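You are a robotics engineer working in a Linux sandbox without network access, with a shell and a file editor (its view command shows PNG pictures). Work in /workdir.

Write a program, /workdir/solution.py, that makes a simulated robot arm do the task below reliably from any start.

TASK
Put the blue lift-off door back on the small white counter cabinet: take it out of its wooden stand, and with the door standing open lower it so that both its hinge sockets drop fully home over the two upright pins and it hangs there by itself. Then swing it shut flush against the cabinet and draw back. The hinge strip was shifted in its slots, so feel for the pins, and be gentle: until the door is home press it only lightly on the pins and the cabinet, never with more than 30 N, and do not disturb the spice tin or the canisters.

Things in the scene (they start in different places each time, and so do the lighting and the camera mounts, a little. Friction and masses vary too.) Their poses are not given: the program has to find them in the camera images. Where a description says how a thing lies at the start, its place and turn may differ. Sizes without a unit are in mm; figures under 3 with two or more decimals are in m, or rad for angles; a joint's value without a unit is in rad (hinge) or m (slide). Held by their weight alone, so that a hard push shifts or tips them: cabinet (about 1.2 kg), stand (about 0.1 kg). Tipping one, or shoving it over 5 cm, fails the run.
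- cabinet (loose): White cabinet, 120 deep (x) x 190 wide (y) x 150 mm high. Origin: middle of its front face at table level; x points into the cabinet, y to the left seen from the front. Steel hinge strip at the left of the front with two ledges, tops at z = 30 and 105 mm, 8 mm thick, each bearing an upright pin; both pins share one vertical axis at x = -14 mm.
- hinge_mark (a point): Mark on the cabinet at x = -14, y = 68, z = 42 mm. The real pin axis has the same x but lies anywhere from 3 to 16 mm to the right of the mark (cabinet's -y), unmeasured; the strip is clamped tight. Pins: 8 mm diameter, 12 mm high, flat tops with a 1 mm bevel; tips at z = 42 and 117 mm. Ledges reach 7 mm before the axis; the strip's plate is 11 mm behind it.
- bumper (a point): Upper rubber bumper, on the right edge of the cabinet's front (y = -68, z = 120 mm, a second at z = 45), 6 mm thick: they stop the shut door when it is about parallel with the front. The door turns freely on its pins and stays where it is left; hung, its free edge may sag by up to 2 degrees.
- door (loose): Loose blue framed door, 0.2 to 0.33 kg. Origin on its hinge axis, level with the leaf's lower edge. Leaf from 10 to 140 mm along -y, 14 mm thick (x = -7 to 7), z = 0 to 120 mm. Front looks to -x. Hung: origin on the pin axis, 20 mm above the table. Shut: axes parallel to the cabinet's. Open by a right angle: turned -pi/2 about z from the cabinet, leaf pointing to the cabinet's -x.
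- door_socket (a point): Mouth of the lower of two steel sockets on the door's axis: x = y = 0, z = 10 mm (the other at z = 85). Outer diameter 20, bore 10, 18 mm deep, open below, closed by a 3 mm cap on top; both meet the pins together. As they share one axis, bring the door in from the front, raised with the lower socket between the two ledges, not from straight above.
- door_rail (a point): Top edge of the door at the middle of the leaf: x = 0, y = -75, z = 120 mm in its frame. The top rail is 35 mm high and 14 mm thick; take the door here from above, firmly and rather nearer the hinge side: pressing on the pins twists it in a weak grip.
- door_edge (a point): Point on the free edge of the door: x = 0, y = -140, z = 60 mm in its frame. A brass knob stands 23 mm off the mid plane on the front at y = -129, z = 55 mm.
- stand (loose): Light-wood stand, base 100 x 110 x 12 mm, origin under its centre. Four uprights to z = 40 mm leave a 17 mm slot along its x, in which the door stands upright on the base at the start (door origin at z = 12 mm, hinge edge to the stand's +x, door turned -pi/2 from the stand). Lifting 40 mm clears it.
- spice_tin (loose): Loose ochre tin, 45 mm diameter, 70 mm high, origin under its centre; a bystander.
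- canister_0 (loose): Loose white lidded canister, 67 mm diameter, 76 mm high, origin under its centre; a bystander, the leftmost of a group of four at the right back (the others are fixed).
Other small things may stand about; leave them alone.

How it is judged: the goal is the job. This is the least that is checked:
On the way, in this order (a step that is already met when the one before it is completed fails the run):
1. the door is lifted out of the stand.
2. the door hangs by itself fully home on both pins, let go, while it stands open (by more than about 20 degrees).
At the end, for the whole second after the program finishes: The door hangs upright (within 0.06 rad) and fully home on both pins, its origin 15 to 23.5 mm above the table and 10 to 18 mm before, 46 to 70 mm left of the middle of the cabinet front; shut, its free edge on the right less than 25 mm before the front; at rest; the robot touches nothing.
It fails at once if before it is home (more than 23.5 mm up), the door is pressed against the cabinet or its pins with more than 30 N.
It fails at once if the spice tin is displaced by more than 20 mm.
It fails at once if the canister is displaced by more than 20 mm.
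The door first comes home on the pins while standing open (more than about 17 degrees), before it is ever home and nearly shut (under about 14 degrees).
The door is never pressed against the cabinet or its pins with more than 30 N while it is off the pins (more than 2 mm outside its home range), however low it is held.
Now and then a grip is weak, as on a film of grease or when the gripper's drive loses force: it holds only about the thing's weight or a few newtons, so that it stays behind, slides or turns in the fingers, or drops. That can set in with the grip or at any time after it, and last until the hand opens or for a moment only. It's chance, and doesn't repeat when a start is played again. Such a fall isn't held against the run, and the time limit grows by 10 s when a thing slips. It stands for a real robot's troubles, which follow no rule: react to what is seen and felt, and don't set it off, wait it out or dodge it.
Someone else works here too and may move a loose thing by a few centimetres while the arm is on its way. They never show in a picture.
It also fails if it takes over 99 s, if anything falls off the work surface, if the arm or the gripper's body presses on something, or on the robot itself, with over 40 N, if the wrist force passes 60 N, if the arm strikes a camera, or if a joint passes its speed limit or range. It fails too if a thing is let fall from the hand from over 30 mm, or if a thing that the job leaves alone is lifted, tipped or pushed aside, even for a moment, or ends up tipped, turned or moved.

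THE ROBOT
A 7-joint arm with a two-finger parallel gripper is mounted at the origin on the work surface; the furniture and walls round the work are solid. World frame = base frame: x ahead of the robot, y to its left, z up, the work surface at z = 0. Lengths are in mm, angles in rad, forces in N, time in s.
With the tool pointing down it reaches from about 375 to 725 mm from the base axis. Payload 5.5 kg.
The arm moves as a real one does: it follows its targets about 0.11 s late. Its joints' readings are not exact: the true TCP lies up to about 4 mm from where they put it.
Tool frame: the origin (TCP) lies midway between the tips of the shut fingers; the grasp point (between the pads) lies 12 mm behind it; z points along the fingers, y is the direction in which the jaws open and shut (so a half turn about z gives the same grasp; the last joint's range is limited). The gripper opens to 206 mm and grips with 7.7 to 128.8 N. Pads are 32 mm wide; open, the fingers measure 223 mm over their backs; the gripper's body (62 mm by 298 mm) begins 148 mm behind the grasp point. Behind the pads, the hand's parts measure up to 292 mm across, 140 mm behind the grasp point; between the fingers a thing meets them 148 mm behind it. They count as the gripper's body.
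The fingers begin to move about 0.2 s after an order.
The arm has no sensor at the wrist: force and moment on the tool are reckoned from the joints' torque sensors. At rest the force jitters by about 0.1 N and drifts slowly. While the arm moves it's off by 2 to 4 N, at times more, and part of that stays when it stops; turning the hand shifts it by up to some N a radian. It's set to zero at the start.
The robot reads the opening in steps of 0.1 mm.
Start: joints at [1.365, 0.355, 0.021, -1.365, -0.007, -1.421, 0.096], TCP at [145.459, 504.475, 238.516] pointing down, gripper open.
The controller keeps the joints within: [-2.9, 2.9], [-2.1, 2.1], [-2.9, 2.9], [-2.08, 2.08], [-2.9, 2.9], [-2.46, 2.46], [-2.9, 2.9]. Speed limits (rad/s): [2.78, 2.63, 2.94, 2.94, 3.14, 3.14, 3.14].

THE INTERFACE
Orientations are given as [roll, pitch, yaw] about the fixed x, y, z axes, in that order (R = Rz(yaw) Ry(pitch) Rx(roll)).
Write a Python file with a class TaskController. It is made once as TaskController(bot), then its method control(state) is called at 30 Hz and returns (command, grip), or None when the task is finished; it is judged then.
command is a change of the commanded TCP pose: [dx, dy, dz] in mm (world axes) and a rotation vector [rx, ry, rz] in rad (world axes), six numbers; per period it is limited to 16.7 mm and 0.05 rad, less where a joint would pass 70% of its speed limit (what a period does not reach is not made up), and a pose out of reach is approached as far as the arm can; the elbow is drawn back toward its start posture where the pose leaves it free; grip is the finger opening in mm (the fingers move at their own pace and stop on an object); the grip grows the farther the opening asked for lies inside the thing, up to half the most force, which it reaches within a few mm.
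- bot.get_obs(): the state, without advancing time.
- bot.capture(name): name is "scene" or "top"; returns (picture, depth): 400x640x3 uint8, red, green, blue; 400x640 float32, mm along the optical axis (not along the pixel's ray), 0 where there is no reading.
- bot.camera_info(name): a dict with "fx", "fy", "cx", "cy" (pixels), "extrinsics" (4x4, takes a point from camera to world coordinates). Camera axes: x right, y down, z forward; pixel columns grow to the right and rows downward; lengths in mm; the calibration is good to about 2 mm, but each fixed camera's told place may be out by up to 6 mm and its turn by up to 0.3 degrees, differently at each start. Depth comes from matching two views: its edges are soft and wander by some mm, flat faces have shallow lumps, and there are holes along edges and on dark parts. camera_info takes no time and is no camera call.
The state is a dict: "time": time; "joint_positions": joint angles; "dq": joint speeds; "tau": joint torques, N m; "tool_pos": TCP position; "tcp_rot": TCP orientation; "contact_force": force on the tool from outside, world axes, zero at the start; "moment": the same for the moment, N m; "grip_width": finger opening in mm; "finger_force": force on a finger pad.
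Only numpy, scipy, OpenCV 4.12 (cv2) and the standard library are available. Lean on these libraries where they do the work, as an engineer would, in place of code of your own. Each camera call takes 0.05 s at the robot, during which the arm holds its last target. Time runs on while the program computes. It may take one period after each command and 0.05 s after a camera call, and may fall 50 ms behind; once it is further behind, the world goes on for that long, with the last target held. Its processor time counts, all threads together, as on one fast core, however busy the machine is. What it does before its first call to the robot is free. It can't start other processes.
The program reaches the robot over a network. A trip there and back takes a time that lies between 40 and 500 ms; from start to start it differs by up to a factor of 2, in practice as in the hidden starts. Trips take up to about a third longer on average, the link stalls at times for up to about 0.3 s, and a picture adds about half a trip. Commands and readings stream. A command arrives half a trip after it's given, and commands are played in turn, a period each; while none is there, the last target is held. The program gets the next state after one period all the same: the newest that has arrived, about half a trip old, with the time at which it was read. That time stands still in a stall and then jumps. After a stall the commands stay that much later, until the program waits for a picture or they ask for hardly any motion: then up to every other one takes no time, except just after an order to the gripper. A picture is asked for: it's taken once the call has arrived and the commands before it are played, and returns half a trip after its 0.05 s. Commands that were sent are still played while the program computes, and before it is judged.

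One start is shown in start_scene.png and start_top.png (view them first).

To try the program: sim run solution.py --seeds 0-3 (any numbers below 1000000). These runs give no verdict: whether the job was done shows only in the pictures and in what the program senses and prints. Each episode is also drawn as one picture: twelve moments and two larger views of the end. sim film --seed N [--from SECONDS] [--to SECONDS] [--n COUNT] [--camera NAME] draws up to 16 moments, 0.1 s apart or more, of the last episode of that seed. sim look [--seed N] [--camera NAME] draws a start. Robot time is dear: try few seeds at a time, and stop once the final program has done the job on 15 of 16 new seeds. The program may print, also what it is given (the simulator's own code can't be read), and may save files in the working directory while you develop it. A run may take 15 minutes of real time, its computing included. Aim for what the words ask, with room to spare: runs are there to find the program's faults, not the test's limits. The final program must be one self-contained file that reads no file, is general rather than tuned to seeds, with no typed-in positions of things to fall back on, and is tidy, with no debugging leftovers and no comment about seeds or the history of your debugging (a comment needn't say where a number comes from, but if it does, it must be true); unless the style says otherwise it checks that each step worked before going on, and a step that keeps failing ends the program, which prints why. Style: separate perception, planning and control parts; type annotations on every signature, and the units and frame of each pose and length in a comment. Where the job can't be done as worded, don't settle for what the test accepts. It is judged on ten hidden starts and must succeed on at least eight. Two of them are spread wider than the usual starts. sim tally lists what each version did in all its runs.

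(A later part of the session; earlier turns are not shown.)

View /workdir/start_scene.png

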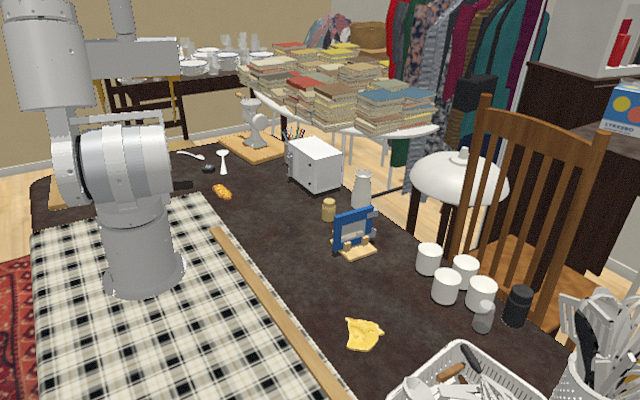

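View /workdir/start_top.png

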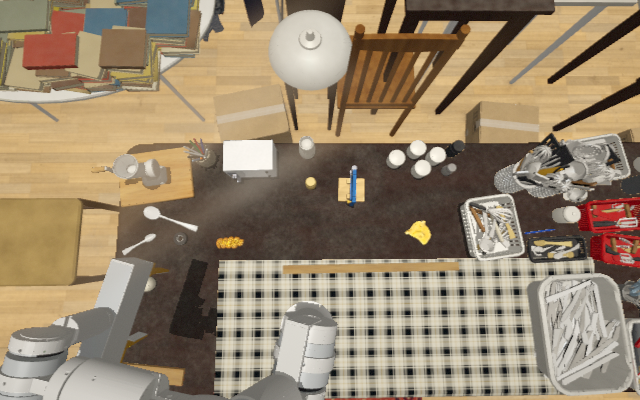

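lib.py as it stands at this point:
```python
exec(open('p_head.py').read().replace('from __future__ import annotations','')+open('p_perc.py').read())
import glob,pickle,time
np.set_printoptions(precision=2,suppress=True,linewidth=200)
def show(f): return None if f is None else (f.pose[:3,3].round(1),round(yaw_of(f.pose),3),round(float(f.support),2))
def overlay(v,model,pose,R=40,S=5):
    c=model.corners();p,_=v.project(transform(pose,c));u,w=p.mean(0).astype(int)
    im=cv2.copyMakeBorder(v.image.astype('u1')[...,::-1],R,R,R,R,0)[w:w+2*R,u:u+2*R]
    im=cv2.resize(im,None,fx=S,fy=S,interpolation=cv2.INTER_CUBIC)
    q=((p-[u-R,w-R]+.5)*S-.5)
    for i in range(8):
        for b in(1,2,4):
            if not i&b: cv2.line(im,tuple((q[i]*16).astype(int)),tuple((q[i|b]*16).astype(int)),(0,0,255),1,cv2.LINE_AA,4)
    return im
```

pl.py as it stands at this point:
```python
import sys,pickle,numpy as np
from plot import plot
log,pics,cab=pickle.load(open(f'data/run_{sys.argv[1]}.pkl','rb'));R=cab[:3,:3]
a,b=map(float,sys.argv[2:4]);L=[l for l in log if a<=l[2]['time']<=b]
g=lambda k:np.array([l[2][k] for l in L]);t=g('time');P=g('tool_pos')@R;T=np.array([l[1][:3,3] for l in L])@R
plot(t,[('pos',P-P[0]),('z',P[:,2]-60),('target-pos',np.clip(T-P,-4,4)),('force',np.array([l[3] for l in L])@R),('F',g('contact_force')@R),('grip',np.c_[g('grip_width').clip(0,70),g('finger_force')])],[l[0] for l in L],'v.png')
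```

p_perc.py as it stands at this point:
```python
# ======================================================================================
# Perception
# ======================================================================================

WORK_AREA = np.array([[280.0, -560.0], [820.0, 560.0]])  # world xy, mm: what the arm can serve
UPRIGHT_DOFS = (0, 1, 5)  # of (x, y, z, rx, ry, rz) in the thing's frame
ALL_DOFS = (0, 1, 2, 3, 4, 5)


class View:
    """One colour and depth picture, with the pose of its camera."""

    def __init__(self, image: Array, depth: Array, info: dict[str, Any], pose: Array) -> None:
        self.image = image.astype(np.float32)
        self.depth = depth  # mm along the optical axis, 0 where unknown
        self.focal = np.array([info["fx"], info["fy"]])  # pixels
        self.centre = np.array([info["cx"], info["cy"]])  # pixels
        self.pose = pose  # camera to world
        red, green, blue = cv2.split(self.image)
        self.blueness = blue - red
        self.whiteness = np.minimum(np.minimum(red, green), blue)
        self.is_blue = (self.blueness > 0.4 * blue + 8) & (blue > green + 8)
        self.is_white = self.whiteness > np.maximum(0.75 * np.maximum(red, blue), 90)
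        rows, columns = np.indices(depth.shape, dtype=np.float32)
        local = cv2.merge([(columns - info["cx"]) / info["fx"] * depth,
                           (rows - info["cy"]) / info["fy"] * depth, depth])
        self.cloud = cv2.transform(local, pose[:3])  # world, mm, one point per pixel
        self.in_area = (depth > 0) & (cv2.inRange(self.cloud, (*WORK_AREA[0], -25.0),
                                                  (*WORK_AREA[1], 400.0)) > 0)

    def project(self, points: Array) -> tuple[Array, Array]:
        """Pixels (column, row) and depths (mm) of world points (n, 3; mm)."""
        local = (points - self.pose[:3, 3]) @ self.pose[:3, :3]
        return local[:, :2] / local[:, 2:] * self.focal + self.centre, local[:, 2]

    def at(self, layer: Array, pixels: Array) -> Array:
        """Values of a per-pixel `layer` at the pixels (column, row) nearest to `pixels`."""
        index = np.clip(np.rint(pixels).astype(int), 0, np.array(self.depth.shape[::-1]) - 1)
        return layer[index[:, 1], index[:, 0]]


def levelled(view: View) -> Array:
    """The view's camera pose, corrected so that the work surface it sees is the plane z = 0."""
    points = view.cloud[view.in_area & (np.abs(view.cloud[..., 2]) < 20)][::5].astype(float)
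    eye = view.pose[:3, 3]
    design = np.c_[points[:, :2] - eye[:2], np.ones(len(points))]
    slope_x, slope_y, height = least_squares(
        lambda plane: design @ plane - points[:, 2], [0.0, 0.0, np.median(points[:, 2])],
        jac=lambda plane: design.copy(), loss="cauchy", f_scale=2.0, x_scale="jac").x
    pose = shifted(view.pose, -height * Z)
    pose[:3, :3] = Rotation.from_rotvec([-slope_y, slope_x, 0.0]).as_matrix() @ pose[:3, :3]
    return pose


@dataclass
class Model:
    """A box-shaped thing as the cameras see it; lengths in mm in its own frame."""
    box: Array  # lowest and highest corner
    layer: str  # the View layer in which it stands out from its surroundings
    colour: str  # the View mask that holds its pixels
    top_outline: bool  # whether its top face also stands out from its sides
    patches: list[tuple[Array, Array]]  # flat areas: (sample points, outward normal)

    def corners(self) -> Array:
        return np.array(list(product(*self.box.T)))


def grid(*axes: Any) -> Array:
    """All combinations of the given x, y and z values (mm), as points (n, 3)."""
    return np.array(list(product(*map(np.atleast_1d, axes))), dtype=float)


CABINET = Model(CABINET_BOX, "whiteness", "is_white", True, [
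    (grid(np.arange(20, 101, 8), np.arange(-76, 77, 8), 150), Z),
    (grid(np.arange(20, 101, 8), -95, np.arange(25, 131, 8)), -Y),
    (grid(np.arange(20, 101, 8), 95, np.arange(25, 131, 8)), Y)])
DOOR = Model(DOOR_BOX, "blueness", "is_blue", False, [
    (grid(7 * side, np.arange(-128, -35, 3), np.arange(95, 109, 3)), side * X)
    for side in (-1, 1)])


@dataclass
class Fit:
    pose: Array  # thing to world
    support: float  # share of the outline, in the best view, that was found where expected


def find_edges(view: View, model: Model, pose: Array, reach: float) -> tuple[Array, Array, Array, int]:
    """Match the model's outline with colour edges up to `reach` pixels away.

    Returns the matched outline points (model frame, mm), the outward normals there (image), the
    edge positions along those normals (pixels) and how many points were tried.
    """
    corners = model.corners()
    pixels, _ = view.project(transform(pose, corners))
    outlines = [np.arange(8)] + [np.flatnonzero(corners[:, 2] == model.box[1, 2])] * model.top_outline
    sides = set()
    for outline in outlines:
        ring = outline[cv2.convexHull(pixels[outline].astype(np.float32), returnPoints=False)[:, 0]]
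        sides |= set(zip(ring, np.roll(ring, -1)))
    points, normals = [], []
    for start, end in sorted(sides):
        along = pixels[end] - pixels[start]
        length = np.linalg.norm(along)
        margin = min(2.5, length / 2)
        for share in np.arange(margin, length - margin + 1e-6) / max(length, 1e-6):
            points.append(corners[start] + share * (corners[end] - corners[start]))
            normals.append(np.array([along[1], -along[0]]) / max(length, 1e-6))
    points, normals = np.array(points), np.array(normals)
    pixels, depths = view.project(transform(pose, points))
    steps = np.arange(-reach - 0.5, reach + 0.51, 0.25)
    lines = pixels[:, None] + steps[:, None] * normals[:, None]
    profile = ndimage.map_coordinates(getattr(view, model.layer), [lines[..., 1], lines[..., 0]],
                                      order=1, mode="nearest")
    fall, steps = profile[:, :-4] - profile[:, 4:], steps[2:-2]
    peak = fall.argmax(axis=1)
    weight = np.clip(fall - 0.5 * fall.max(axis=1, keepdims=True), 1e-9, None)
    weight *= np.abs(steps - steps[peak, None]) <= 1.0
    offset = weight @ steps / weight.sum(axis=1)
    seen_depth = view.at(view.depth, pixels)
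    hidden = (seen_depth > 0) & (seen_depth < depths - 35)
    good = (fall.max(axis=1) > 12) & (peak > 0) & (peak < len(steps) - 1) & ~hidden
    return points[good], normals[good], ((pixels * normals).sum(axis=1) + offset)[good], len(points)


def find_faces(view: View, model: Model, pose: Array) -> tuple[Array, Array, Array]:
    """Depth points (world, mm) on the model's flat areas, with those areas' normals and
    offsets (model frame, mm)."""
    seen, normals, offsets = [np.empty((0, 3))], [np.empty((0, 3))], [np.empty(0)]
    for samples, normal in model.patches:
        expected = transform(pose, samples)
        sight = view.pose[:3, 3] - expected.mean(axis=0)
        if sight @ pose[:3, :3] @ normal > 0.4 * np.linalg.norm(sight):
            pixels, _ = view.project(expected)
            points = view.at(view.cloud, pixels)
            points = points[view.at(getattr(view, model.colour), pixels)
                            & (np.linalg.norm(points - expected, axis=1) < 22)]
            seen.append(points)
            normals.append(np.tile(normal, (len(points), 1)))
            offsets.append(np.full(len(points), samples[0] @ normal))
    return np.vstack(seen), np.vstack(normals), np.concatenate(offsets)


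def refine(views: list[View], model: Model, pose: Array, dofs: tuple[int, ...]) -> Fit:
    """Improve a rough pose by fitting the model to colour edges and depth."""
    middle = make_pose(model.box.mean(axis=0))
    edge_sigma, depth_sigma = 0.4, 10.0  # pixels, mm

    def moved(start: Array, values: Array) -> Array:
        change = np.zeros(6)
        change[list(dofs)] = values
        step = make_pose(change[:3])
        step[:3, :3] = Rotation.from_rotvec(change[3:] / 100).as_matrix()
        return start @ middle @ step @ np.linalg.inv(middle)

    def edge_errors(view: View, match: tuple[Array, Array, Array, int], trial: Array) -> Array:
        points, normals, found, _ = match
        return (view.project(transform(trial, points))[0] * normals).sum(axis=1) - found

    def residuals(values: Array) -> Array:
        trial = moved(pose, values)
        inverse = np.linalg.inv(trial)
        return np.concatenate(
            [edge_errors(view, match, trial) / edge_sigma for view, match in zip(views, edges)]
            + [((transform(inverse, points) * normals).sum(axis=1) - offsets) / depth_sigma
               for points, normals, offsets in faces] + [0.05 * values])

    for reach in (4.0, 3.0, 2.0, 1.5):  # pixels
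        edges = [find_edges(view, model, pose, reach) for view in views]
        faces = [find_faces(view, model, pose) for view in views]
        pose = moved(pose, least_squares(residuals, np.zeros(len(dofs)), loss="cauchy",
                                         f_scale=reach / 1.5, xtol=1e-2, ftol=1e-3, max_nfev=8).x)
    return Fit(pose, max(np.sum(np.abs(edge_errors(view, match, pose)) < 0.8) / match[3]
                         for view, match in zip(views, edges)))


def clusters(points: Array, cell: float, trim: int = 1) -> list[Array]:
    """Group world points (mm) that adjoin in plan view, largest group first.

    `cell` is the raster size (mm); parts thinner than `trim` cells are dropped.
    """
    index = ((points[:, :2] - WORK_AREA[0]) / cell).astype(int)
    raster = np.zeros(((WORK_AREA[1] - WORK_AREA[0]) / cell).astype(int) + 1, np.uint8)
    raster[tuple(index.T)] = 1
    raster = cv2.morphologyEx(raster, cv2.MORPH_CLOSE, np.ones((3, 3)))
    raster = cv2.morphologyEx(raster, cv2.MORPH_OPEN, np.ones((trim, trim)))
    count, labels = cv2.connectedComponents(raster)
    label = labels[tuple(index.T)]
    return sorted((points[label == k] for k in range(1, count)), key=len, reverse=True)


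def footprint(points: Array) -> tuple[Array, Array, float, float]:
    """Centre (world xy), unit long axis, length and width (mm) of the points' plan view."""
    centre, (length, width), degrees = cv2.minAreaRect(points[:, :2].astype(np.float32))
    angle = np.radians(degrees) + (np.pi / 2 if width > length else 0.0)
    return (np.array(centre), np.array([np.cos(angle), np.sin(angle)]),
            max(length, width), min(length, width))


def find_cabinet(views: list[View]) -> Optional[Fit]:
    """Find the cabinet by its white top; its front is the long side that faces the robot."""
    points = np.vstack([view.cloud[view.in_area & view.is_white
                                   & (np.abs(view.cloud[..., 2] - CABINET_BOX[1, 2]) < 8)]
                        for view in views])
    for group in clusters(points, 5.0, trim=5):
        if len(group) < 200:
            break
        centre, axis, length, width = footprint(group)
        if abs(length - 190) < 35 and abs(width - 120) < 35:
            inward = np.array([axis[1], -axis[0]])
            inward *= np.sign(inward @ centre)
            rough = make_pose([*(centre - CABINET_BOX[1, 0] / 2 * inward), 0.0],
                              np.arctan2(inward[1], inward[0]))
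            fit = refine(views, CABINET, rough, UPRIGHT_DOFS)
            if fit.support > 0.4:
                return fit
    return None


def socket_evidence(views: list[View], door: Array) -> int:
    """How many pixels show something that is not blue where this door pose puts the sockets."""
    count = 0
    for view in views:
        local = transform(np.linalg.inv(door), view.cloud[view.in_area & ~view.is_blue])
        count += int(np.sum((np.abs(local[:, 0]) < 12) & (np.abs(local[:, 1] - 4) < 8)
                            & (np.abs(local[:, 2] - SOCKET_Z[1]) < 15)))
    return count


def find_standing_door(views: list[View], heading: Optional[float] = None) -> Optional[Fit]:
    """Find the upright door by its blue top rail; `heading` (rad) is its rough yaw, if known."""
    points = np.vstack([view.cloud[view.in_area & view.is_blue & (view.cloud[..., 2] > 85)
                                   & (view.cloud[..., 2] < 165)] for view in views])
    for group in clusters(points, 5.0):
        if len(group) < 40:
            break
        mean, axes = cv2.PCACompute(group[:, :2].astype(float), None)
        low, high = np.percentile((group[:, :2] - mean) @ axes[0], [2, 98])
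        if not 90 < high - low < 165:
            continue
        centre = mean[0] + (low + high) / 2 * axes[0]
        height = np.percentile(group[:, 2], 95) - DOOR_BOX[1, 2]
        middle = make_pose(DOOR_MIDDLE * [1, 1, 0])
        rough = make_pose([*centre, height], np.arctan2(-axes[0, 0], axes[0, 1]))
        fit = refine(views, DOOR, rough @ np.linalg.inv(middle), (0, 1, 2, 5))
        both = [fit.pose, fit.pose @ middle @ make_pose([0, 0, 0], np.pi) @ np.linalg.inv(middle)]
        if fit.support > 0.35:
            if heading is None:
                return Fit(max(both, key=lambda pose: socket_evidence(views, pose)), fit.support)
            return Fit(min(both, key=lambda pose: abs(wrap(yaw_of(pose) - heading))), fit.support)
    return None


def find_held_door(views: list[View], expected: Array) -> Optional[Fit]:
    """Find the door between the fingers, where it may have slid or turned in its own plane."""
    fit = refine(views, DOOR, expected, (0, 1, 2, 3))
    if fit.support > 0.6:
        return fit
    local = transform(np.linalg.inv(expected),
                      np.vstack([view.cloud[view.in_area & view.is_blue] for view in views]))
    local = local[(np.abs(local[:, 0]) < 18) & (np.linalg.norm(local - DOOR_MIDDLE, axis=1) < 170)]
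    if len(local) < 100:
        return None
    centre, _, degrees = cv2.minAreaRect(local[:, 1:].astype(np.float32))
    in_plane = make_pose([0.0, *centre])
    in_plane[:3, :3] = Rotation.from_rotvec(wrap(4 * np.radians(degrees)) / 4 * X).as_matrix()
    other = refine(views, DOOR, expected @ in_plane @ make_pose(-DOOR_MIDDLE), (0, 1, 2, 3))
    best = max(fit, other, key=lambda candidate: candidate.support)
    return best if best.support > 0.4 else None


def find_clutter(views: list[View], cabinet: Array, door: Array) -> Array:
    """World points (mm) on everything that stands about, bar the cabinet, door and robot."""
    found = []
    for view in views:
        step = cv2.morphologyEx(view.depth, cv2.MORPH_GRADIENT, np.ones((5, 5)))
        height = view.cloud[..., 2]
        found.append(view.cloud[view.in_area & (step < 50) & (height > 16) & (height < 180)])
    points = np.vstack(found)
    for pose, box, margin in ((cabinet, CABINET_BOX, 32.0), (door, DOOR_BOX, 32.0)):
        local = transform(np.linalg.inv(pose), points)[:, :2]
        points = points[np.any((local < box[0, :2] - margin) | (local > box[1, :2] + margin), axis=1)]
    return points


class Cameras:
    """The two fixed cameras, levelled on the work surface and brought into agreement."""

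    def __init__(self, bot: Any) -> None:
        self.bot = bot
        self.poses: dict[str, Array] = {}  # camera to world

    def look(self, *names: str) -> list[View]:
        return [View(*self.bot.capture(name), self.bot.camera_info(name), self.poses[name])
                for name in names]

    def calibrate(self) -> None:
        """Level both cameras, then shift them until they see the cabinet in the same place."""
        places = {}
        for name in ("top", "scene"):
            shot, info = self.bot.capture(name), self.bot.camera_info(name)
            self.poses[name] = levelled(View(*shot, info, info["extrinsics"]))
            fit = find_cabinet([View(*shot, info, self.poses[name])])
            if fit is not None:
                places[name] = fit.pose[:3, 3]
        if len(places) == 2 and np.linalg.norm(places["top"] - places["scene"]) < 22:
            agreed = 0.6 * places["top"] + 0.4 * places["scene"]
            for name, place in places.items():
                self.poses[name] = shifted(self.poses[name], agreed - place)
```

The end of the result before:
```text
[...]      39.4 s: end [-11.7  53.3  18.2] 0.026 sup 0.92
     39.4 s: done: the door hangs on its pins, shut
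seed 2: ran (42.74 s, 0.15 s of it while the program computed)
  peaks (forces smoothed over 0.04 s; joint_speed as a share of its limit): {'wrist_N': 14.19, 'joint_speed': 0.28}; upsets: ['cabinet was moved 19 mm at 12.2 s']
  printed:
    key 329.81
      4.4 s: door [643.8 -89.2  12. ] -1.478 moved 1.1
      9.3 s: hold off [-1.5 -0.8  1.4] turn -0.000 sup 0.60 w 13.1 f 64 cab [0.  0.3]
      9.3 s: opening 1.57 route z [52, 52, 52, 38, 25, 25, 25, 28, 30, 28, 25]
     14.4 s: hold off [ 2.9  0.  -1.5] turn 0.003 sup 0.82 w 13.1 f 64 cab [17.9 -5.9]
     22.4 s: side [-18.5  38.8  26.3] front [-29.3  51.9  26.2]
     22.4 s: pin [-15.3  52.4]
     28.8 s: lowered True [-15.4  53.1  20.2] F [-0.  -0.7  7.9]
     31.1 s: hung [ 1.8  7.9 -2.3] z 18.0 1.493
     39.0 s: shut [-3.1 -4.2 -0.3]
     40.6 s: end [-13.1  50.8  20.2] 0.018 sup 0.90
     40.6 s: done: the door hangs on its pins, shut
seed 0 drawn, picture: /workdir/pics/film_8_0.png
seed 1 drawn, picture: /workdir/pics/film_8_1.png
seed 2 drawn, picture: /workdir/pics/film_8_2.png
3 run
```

```bash
cd /workdir; python3 pl.py 343.76 4 32; cp v.png v1.png; cat > pics.py <<'E'
from lib import *
import sys
log,pics,cab=pickle.load(open(f'data/run_{sys.argv[1]}.pkl','rb'))
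G=make_pose([0,-58,60],np.pi/2)@np.diag([1.,-1,-1,1]);ims=[]
for c,im,i,cam,tool,t in pics[4:]:
    if c!='scene' or t<float(sys.argv[2]):continue
    v=View(*im,i,cam);p=tool[:3,3]*[1,1,0]+[20,0,80];u,w=v.project(p[None])[0][0].astype(int);R=60
    o=cv2.resize(cv2.copyMakeBorder(im[0][...,::-1],R,R,R,R,0)[w:w+2*R,u:u+2*R],None,fx=4,fy=4,interpolation=cv2.INTER_CUBIC)
    cv2.putText(o,'%.1f'%t,(5,20),0,.7,(0,255,255),2);ims.append(o)
ims=ims[:12]
while len(ims)%4: ims.append(ims[0]*0)
cv2.imwrite('v2.png',np.vstack([np.hstack(ims[k:k+4]) for k in range(0,len(ims),4)]))
E
python3 pics.py 343.76 0; cp v2.png v3.png;python3 pics.py 343.53 0; python3 -c "
import cv2,numpy as np;cv2.imwrite('v2.png',np.vstack([cv2.imread('v3.png'),cv2.imread('v2.png')]))"
```

View /workdir/v1.png

View /workdir/v2.png

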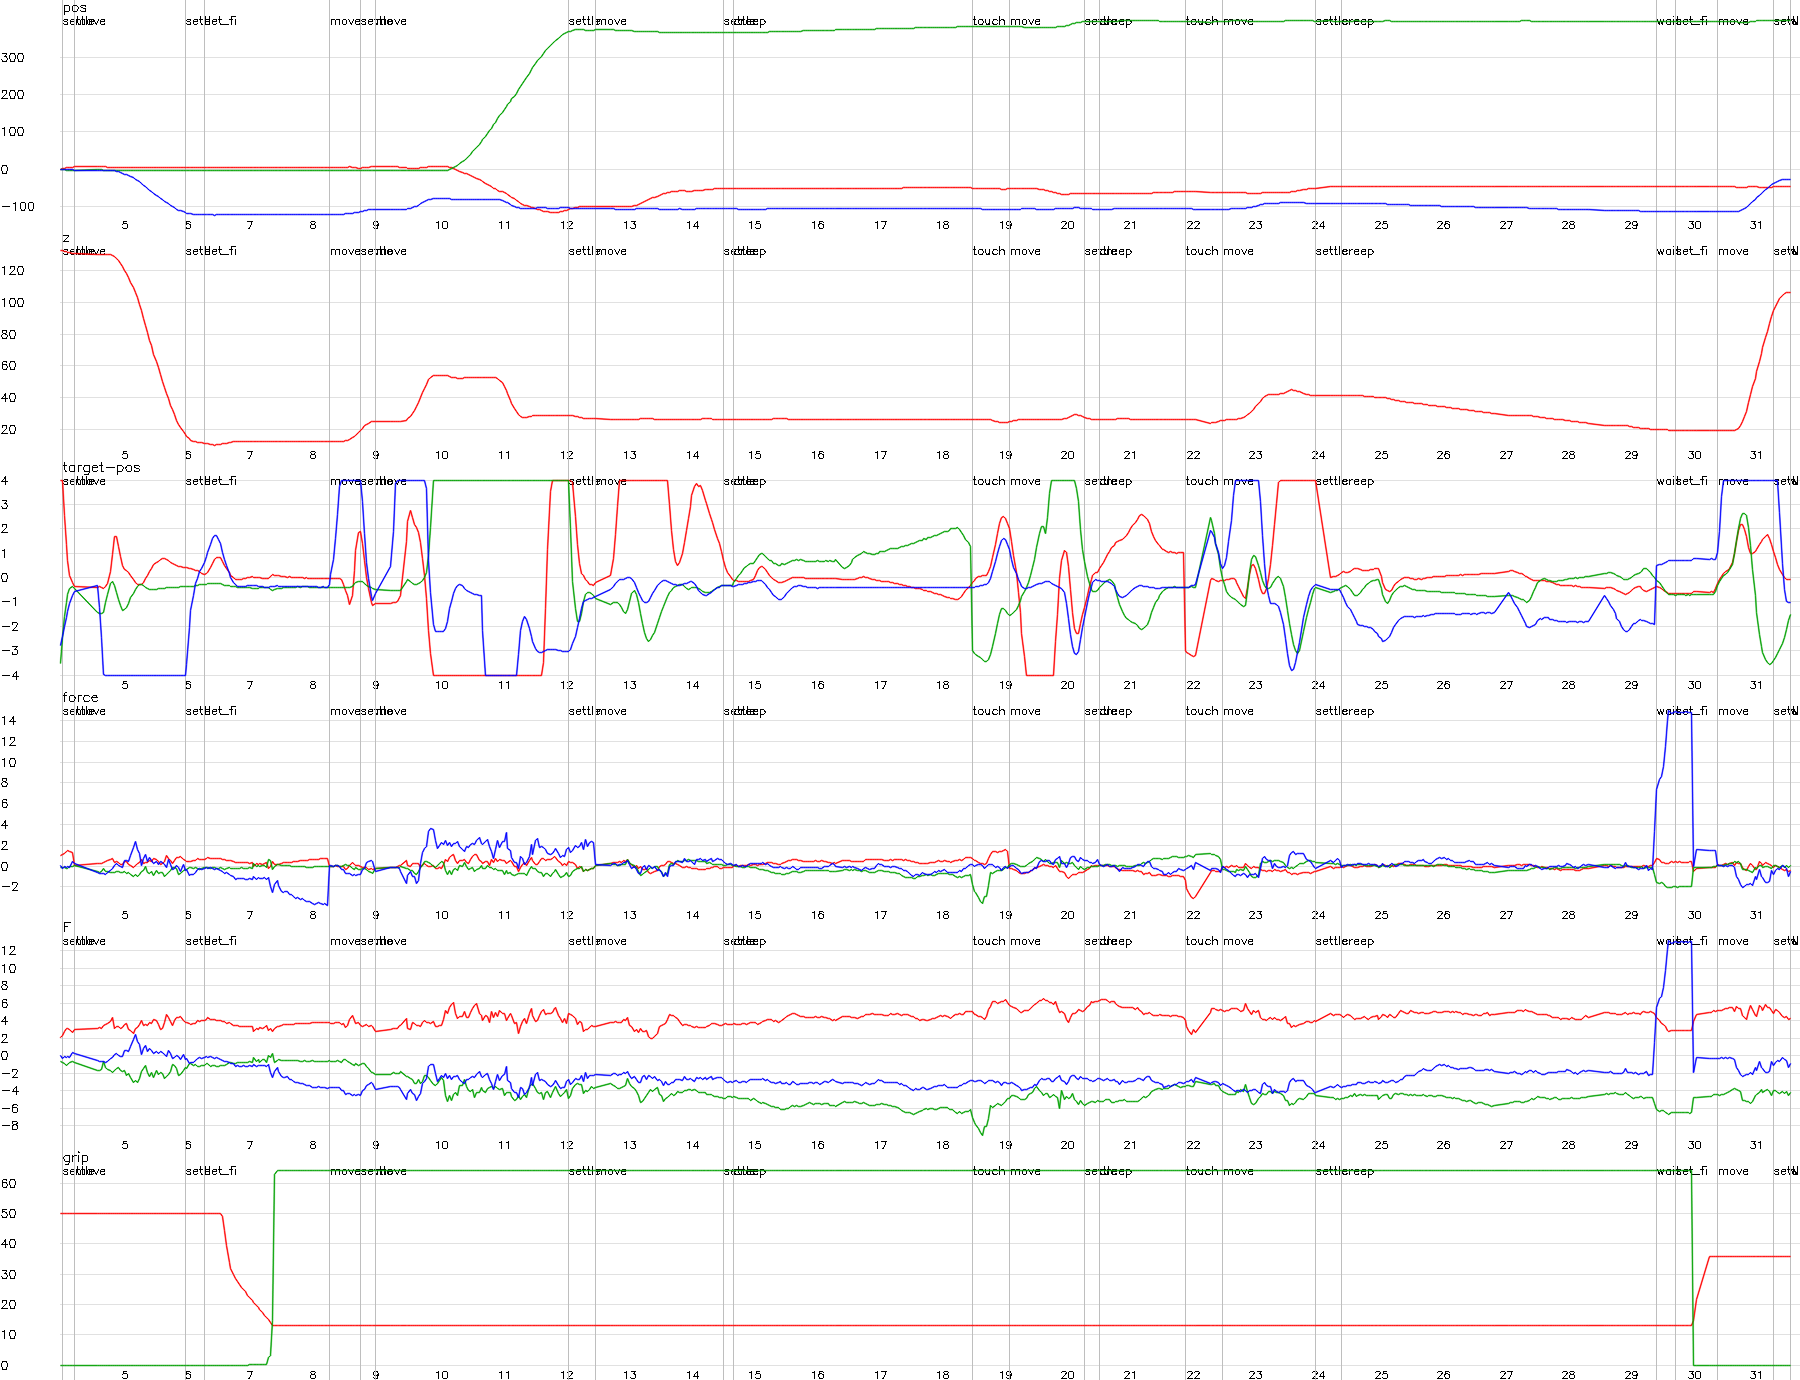

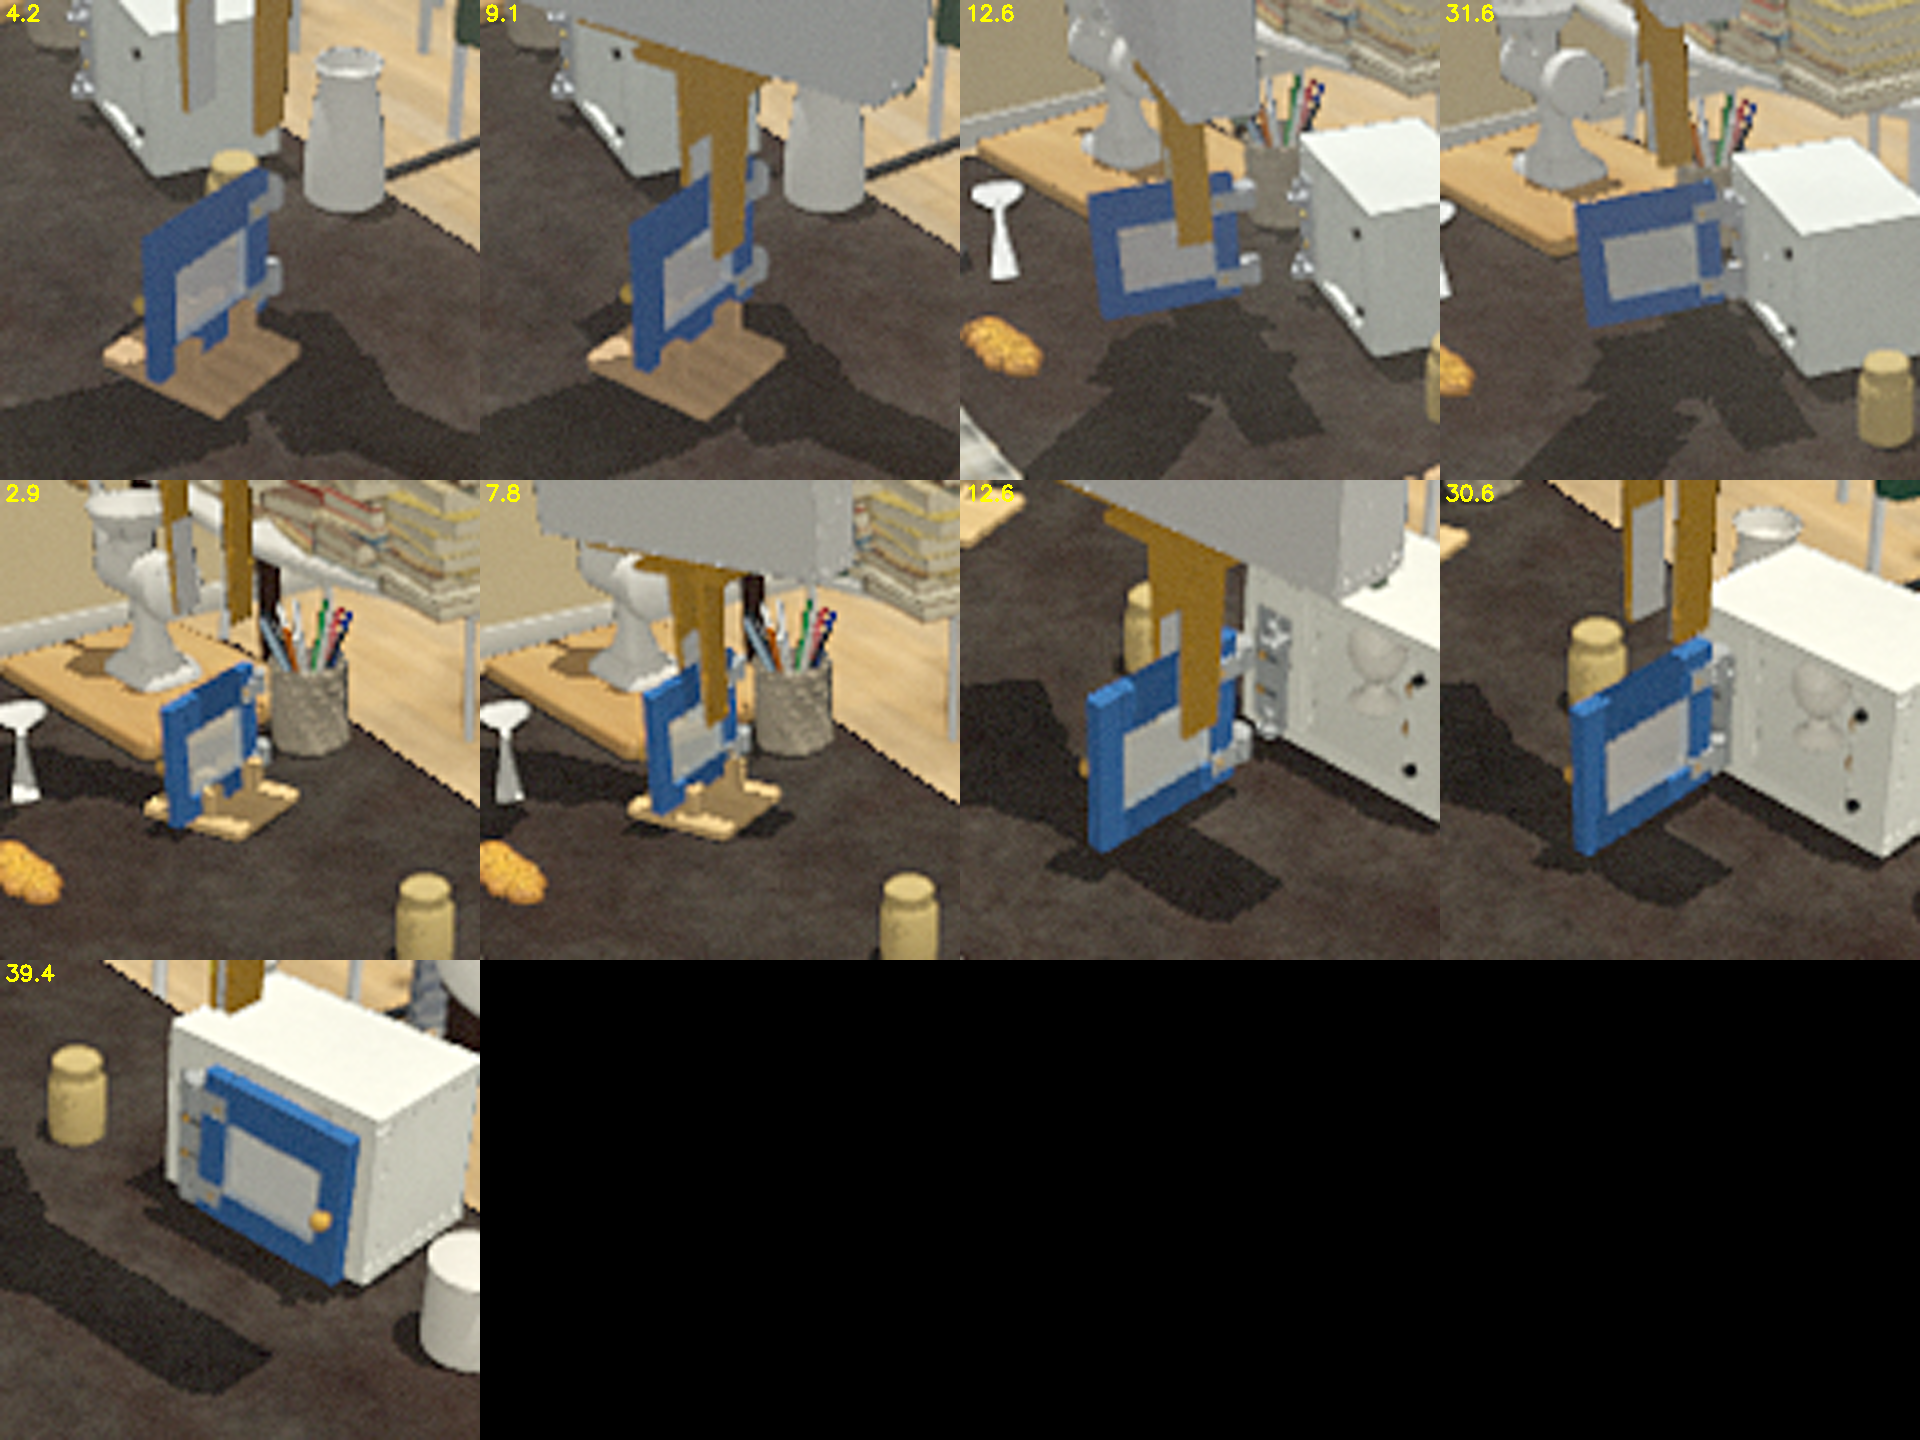

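```bash
cd /workdir; python3 - <<'E'
s=open('p_perc.py').read()
a=s.index('def clusters(');b=s.index('def socket_evidence')
s=s[:a]+'''def cells_of(points: Array) -> tuple[Array, ...]:
    """Indices into the plan-view raster of world points (mm)."""
    index = np.rint((points[:, :2] - WORK_AREA[0]) / CELL).astype(int)
    return tuple(np.clip(index, 0, np.array(PLAN_SHAPE) - 1).T)


def best_rectangle(votes: Array, size: tuple[float, float]) -> Array:
    """Pose of the middle of the rectangle (`size` along its x and y, mm) that collects most votes
    in a plan-view raster, with few right round it. Its yaw lies within +-pi/2."""
    half = int(np.hypot(*size) / 2 / CELL) + 3
    offsets = CELL * grid(np.arange(-half, half + 1), np.arange(-half, half + 1), 0)
    best_score, best_pose = -np.inf, np.eye(4)
    for yaw in np.arange(-np.pi / 2, np.pi / 2, 0.07):
        local = transform(make_pose([0, 0, 0], -yaw), offsets)[:, :2]
        outside = np.max(np.abs(local) - np.array(size) / 2, axis=1).reshape(2 * half + 1, -1)
        inside = np.clip(0.5 - outside / CELL, 0.0, 1.0).astype(np.float32)
        rim = ((outside < 2 * CELL) - inside).astype(np.float32)
        score = (cv2.filter2D(votes, -1, inside, borderType=cv2.BORDER_CONSTANT)
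                 - 0.3 * cv2.filter2D(np.maximum(votes, 0), -1, rim, borderType=cv2.BORDER_CONSTANT))
        cell = np.unravel_index(score.argmax(), score.shape)
        if score[cell] > best_score:
            best_score = score[cell]
            best_pose = make_pose([*(WORK_AREA[0] + CELL * np.array(cell)), 0.0], yaw)
    return best_pose


def find_cabinet(views: list[View]) -> Optional[Fit]:
    """Find the cabinet by its white top, which may be partly hidden; its front is the long side
    that faces the robot."""
    height = CABINET_BOX[1, 2]
    cells = np.indices(PLAN_SHAPE).reshape(2, -1).T
    plane = np.c_[WORK_AREA[0] + CELL * cells, np.full(len(cells), height)]
    votes = np.zeros(len(cells), np.float32)
    for view in views:
        pixels, _ = view.project(plane)
        below = height - view.at(view.cloud, pixels)[:, 2]
        votes += (np.abs(below) < 7) & view.at(view.is_white, pixels)
        votes -= below > 12
    middle = best_rectangle(votes.reshape(PLAN_SHAPE), tuple(np.ptp(CABINET_BOX, axis=0)[:2]))
    fit = refine(views, CABINET, middle @ make_pose(-CABINET_BOX[1, 0] / 2 * X), UPRIGHT_DOFS)
    return fit if fit.support > 0.35 else None


'''+s[b:]
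a=s.index('def find_standing_door(');b=s.index('def find_held_door')
s=s[:a]+'''def find_standing_door(views: list[View], heading: Optional[float] = None) -> Optional[Fit]:
    """Find the upright door by its blue top rail; `heading` (rad) is its rough yaw, if known."""
    points = np.vstack([view.cloud[view.in_area & view.is_blue & (view.cloud[..., 2] > 85)
                                   & (view.cloud[..., 2] < 165)] for view in views])
    votes = np.zeros(PLAN_SHAPE, np.float32)
    np.add.at(votes, cells_of(points), 1.0)
    middle = best_rectangle(np.sqrt(votes), tuple(np.ptp(DOOR_BOX, axis=0)[:2]))
    rail = points[np.all(np.abs(transform(np.linalg.inv(middle), points)[:, :2]) < [15, 70], axis=1)]
    if len(rail) < 40:
        return None
    middle[2, 3] = np.percentile(rail[:, 2], 95) - DOOR_BOX[1, 2] / 2
    fit = refine(views, DOOR, middle @ make_pose(-DOOR_MIDDLE), (0, 1, 2, 5))
    if fit.support < 0.4:
        return None
    both = [fit.pose, fit.pose @ make_pose(2 * DOOR_MIDDLE[1] * Y, np.pi)]
    if heading is None:
        return Fit(max(both, key=lambda pose: socket_evidence(views, pose)), fit.support)
    return Fit(min(both, key=lambda pose: abs(wrap(yaw_of(pose) - heading))), fit.support)


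'''+s[b:]
s=s.replace('''UPRIGHT_DOFS =''','''CELL = 5.0  # side of a cell of the plan-view rasters over that area, mm
PLAN_SHAPE = tuple(int(side / CELL) + 1 for side in np.ptp(WORK_AREA, axis=0))
UPRIGHT_DOFS =''',1).replace("ALL_DOFS = (0, 1, 2, 3, 4, 5)\n","IN_PLANE_DOFS = (0, 1, 2, 3)  # a door between the fingers can turn only about its own x\n").replace("(0, 1, 2, 3))","IN_PLANE_DOFS)")
open('p_perc.py','w').write(s)
E
cat > t5.py <<'E'
from lib import *
import sys
G=make_pose([0,-58,60],np.pi/2)@np.diag([1.,-1,-1,1])
for f in sorted(glob.glob('data/run_*')):
    log,pics,cab=pickle.load(open(f,'rb'));print(f,cab[:3,3],yaw_of(cab))
    w=np.array([(l[2]['grip_width'],l[2]['finger_force']) for l in log]);w=w[w[:,1]>50][15:];print(np.unique(w[:,0],return_counts=True),w[:,1].min())
    for c,im,i,cam,tool,t in pics[2:]:
        if c!='scene':continue
        v=View(*im,i,cam);t0=time.time();a=find_cabinet([v]);t1=time.time();b=find_standing_door([v]);t2=time.time()
        print('%.1f'%t,show(a),show(b),'%.2f %.2f'%(t1-t0,t2-t1),(v.is_blue&v.in_area).sum())
E
python3 t5.py
```

```text
data/run_329.81.pkl [511.42 281.44   0.  ] -0.18137651768820753
(array([13.05]), array([620])) 64.38722922321176
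0.0 (array([494.8, 290.1,   0. ]), -0.182, 0.9) (array([643.1, -89.2,  12.8]), -1.467, 0.79) 0.15 0.20 640
4.4 (array([494.9, 290.4,   0. ]), -0.18, 0.9) (array([643.1, -89.5,  12.3]), -1.471, 0.78) 0.15 0.19 633
9.3 (array([494.9, 290.4,   0. ]), -0.18, 0.89) (array([644.7, -85.6,  24.1]), -1.437, 0.72) 0.15 0.19 557
14.4 (array([511.4, 281.4,   0. ]), -0.182, 0.88) (array([434.6, 343.6,  27.5]), -1.727, 0.83) 0.14 0.19 493
31.1 (array([511.6, 281.6,   0. ]), -0.183, 0.86) (array([509. , 343.9,  18. ]), -1.672, 0.91) 0.14 0.19 563
40.6 (array([511.2, 281.5,   0. ]), -0.178, 0.78) (array([487.8, 207. ,   8.3]), 2.947, 0.88) 0.14 0.19 283
data/run_343.53.pkl [ 595.96 -194.06    0.  ] 0.20174602720519277
(array([13.05]), array([655])) 62.80322564765811
0.0 (array([ 596., -194.,    0.]), 0.202, 0.96) (array([608.9, 373.1,  12.3]), -1.069, 0.81) 0.15 0.23 369
2.9 (array([ 595.9, -194.1,    0. ]), 0.202, 0.94) (array([609.3, 373.7,  11.6]), -1.071, 0.79) 0.22 0.28 356
7.8 (array([ 596. , -194.1,    0. ]), 0.202, 0.96) None 0.22 0.30 330
12.6 (array([ 596.6, -192.1,    0. ]), 0.191, 0.68) (array([ 524.3, -166.6,   25.3]), -1.351, 0.86) 0.24 0.30 745
30.6 (array([ 595.8, -192.8,    0. ]), 0.202, 0.78) (array([ 570.7, -141.2,   18.2]), -1.338, 0.92) 0.24 0.31 847
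39.4 (array([ 595.4, -192.9,    0. ]), 0.19, 0.81) (array([ 574.3, -142.1,   17.9]), 0.162, 0.92) 0.24 0.30 883
data/run_343.76.pkl [621.49 190.28   0.  ] -0.24923383077480296
(array([13.05]), array([652])) 64.39600024838
0.0 (array([621.8, 190.4,   0. ]), -0.243, 0.77) (array([ 573.1, -111. ,   10.3]), -1.252, 0.79) 0.23 0.30 466
4.2 (array([622.2, 187.7,   0. ]), -0.217, 0.54) (array([ 572.5, -111.8,   10. ]), -1.254, 0.79) 0.23 0.30 525
9.1 None None 0.22 0.24 510
12.6 (array([621.5, 190.3,  -0. ]), -0.249, 0.73) (array([567. , 251.4,  25.3]), -1.741, 0.85) 0.19 0.27 315
31.6 (array([622. , 190.1,   0. ]), -0.244, 0.74) (array([629. , 268.5,  12.3]), -1.762, 0.93) 0.16 0.21 201
```

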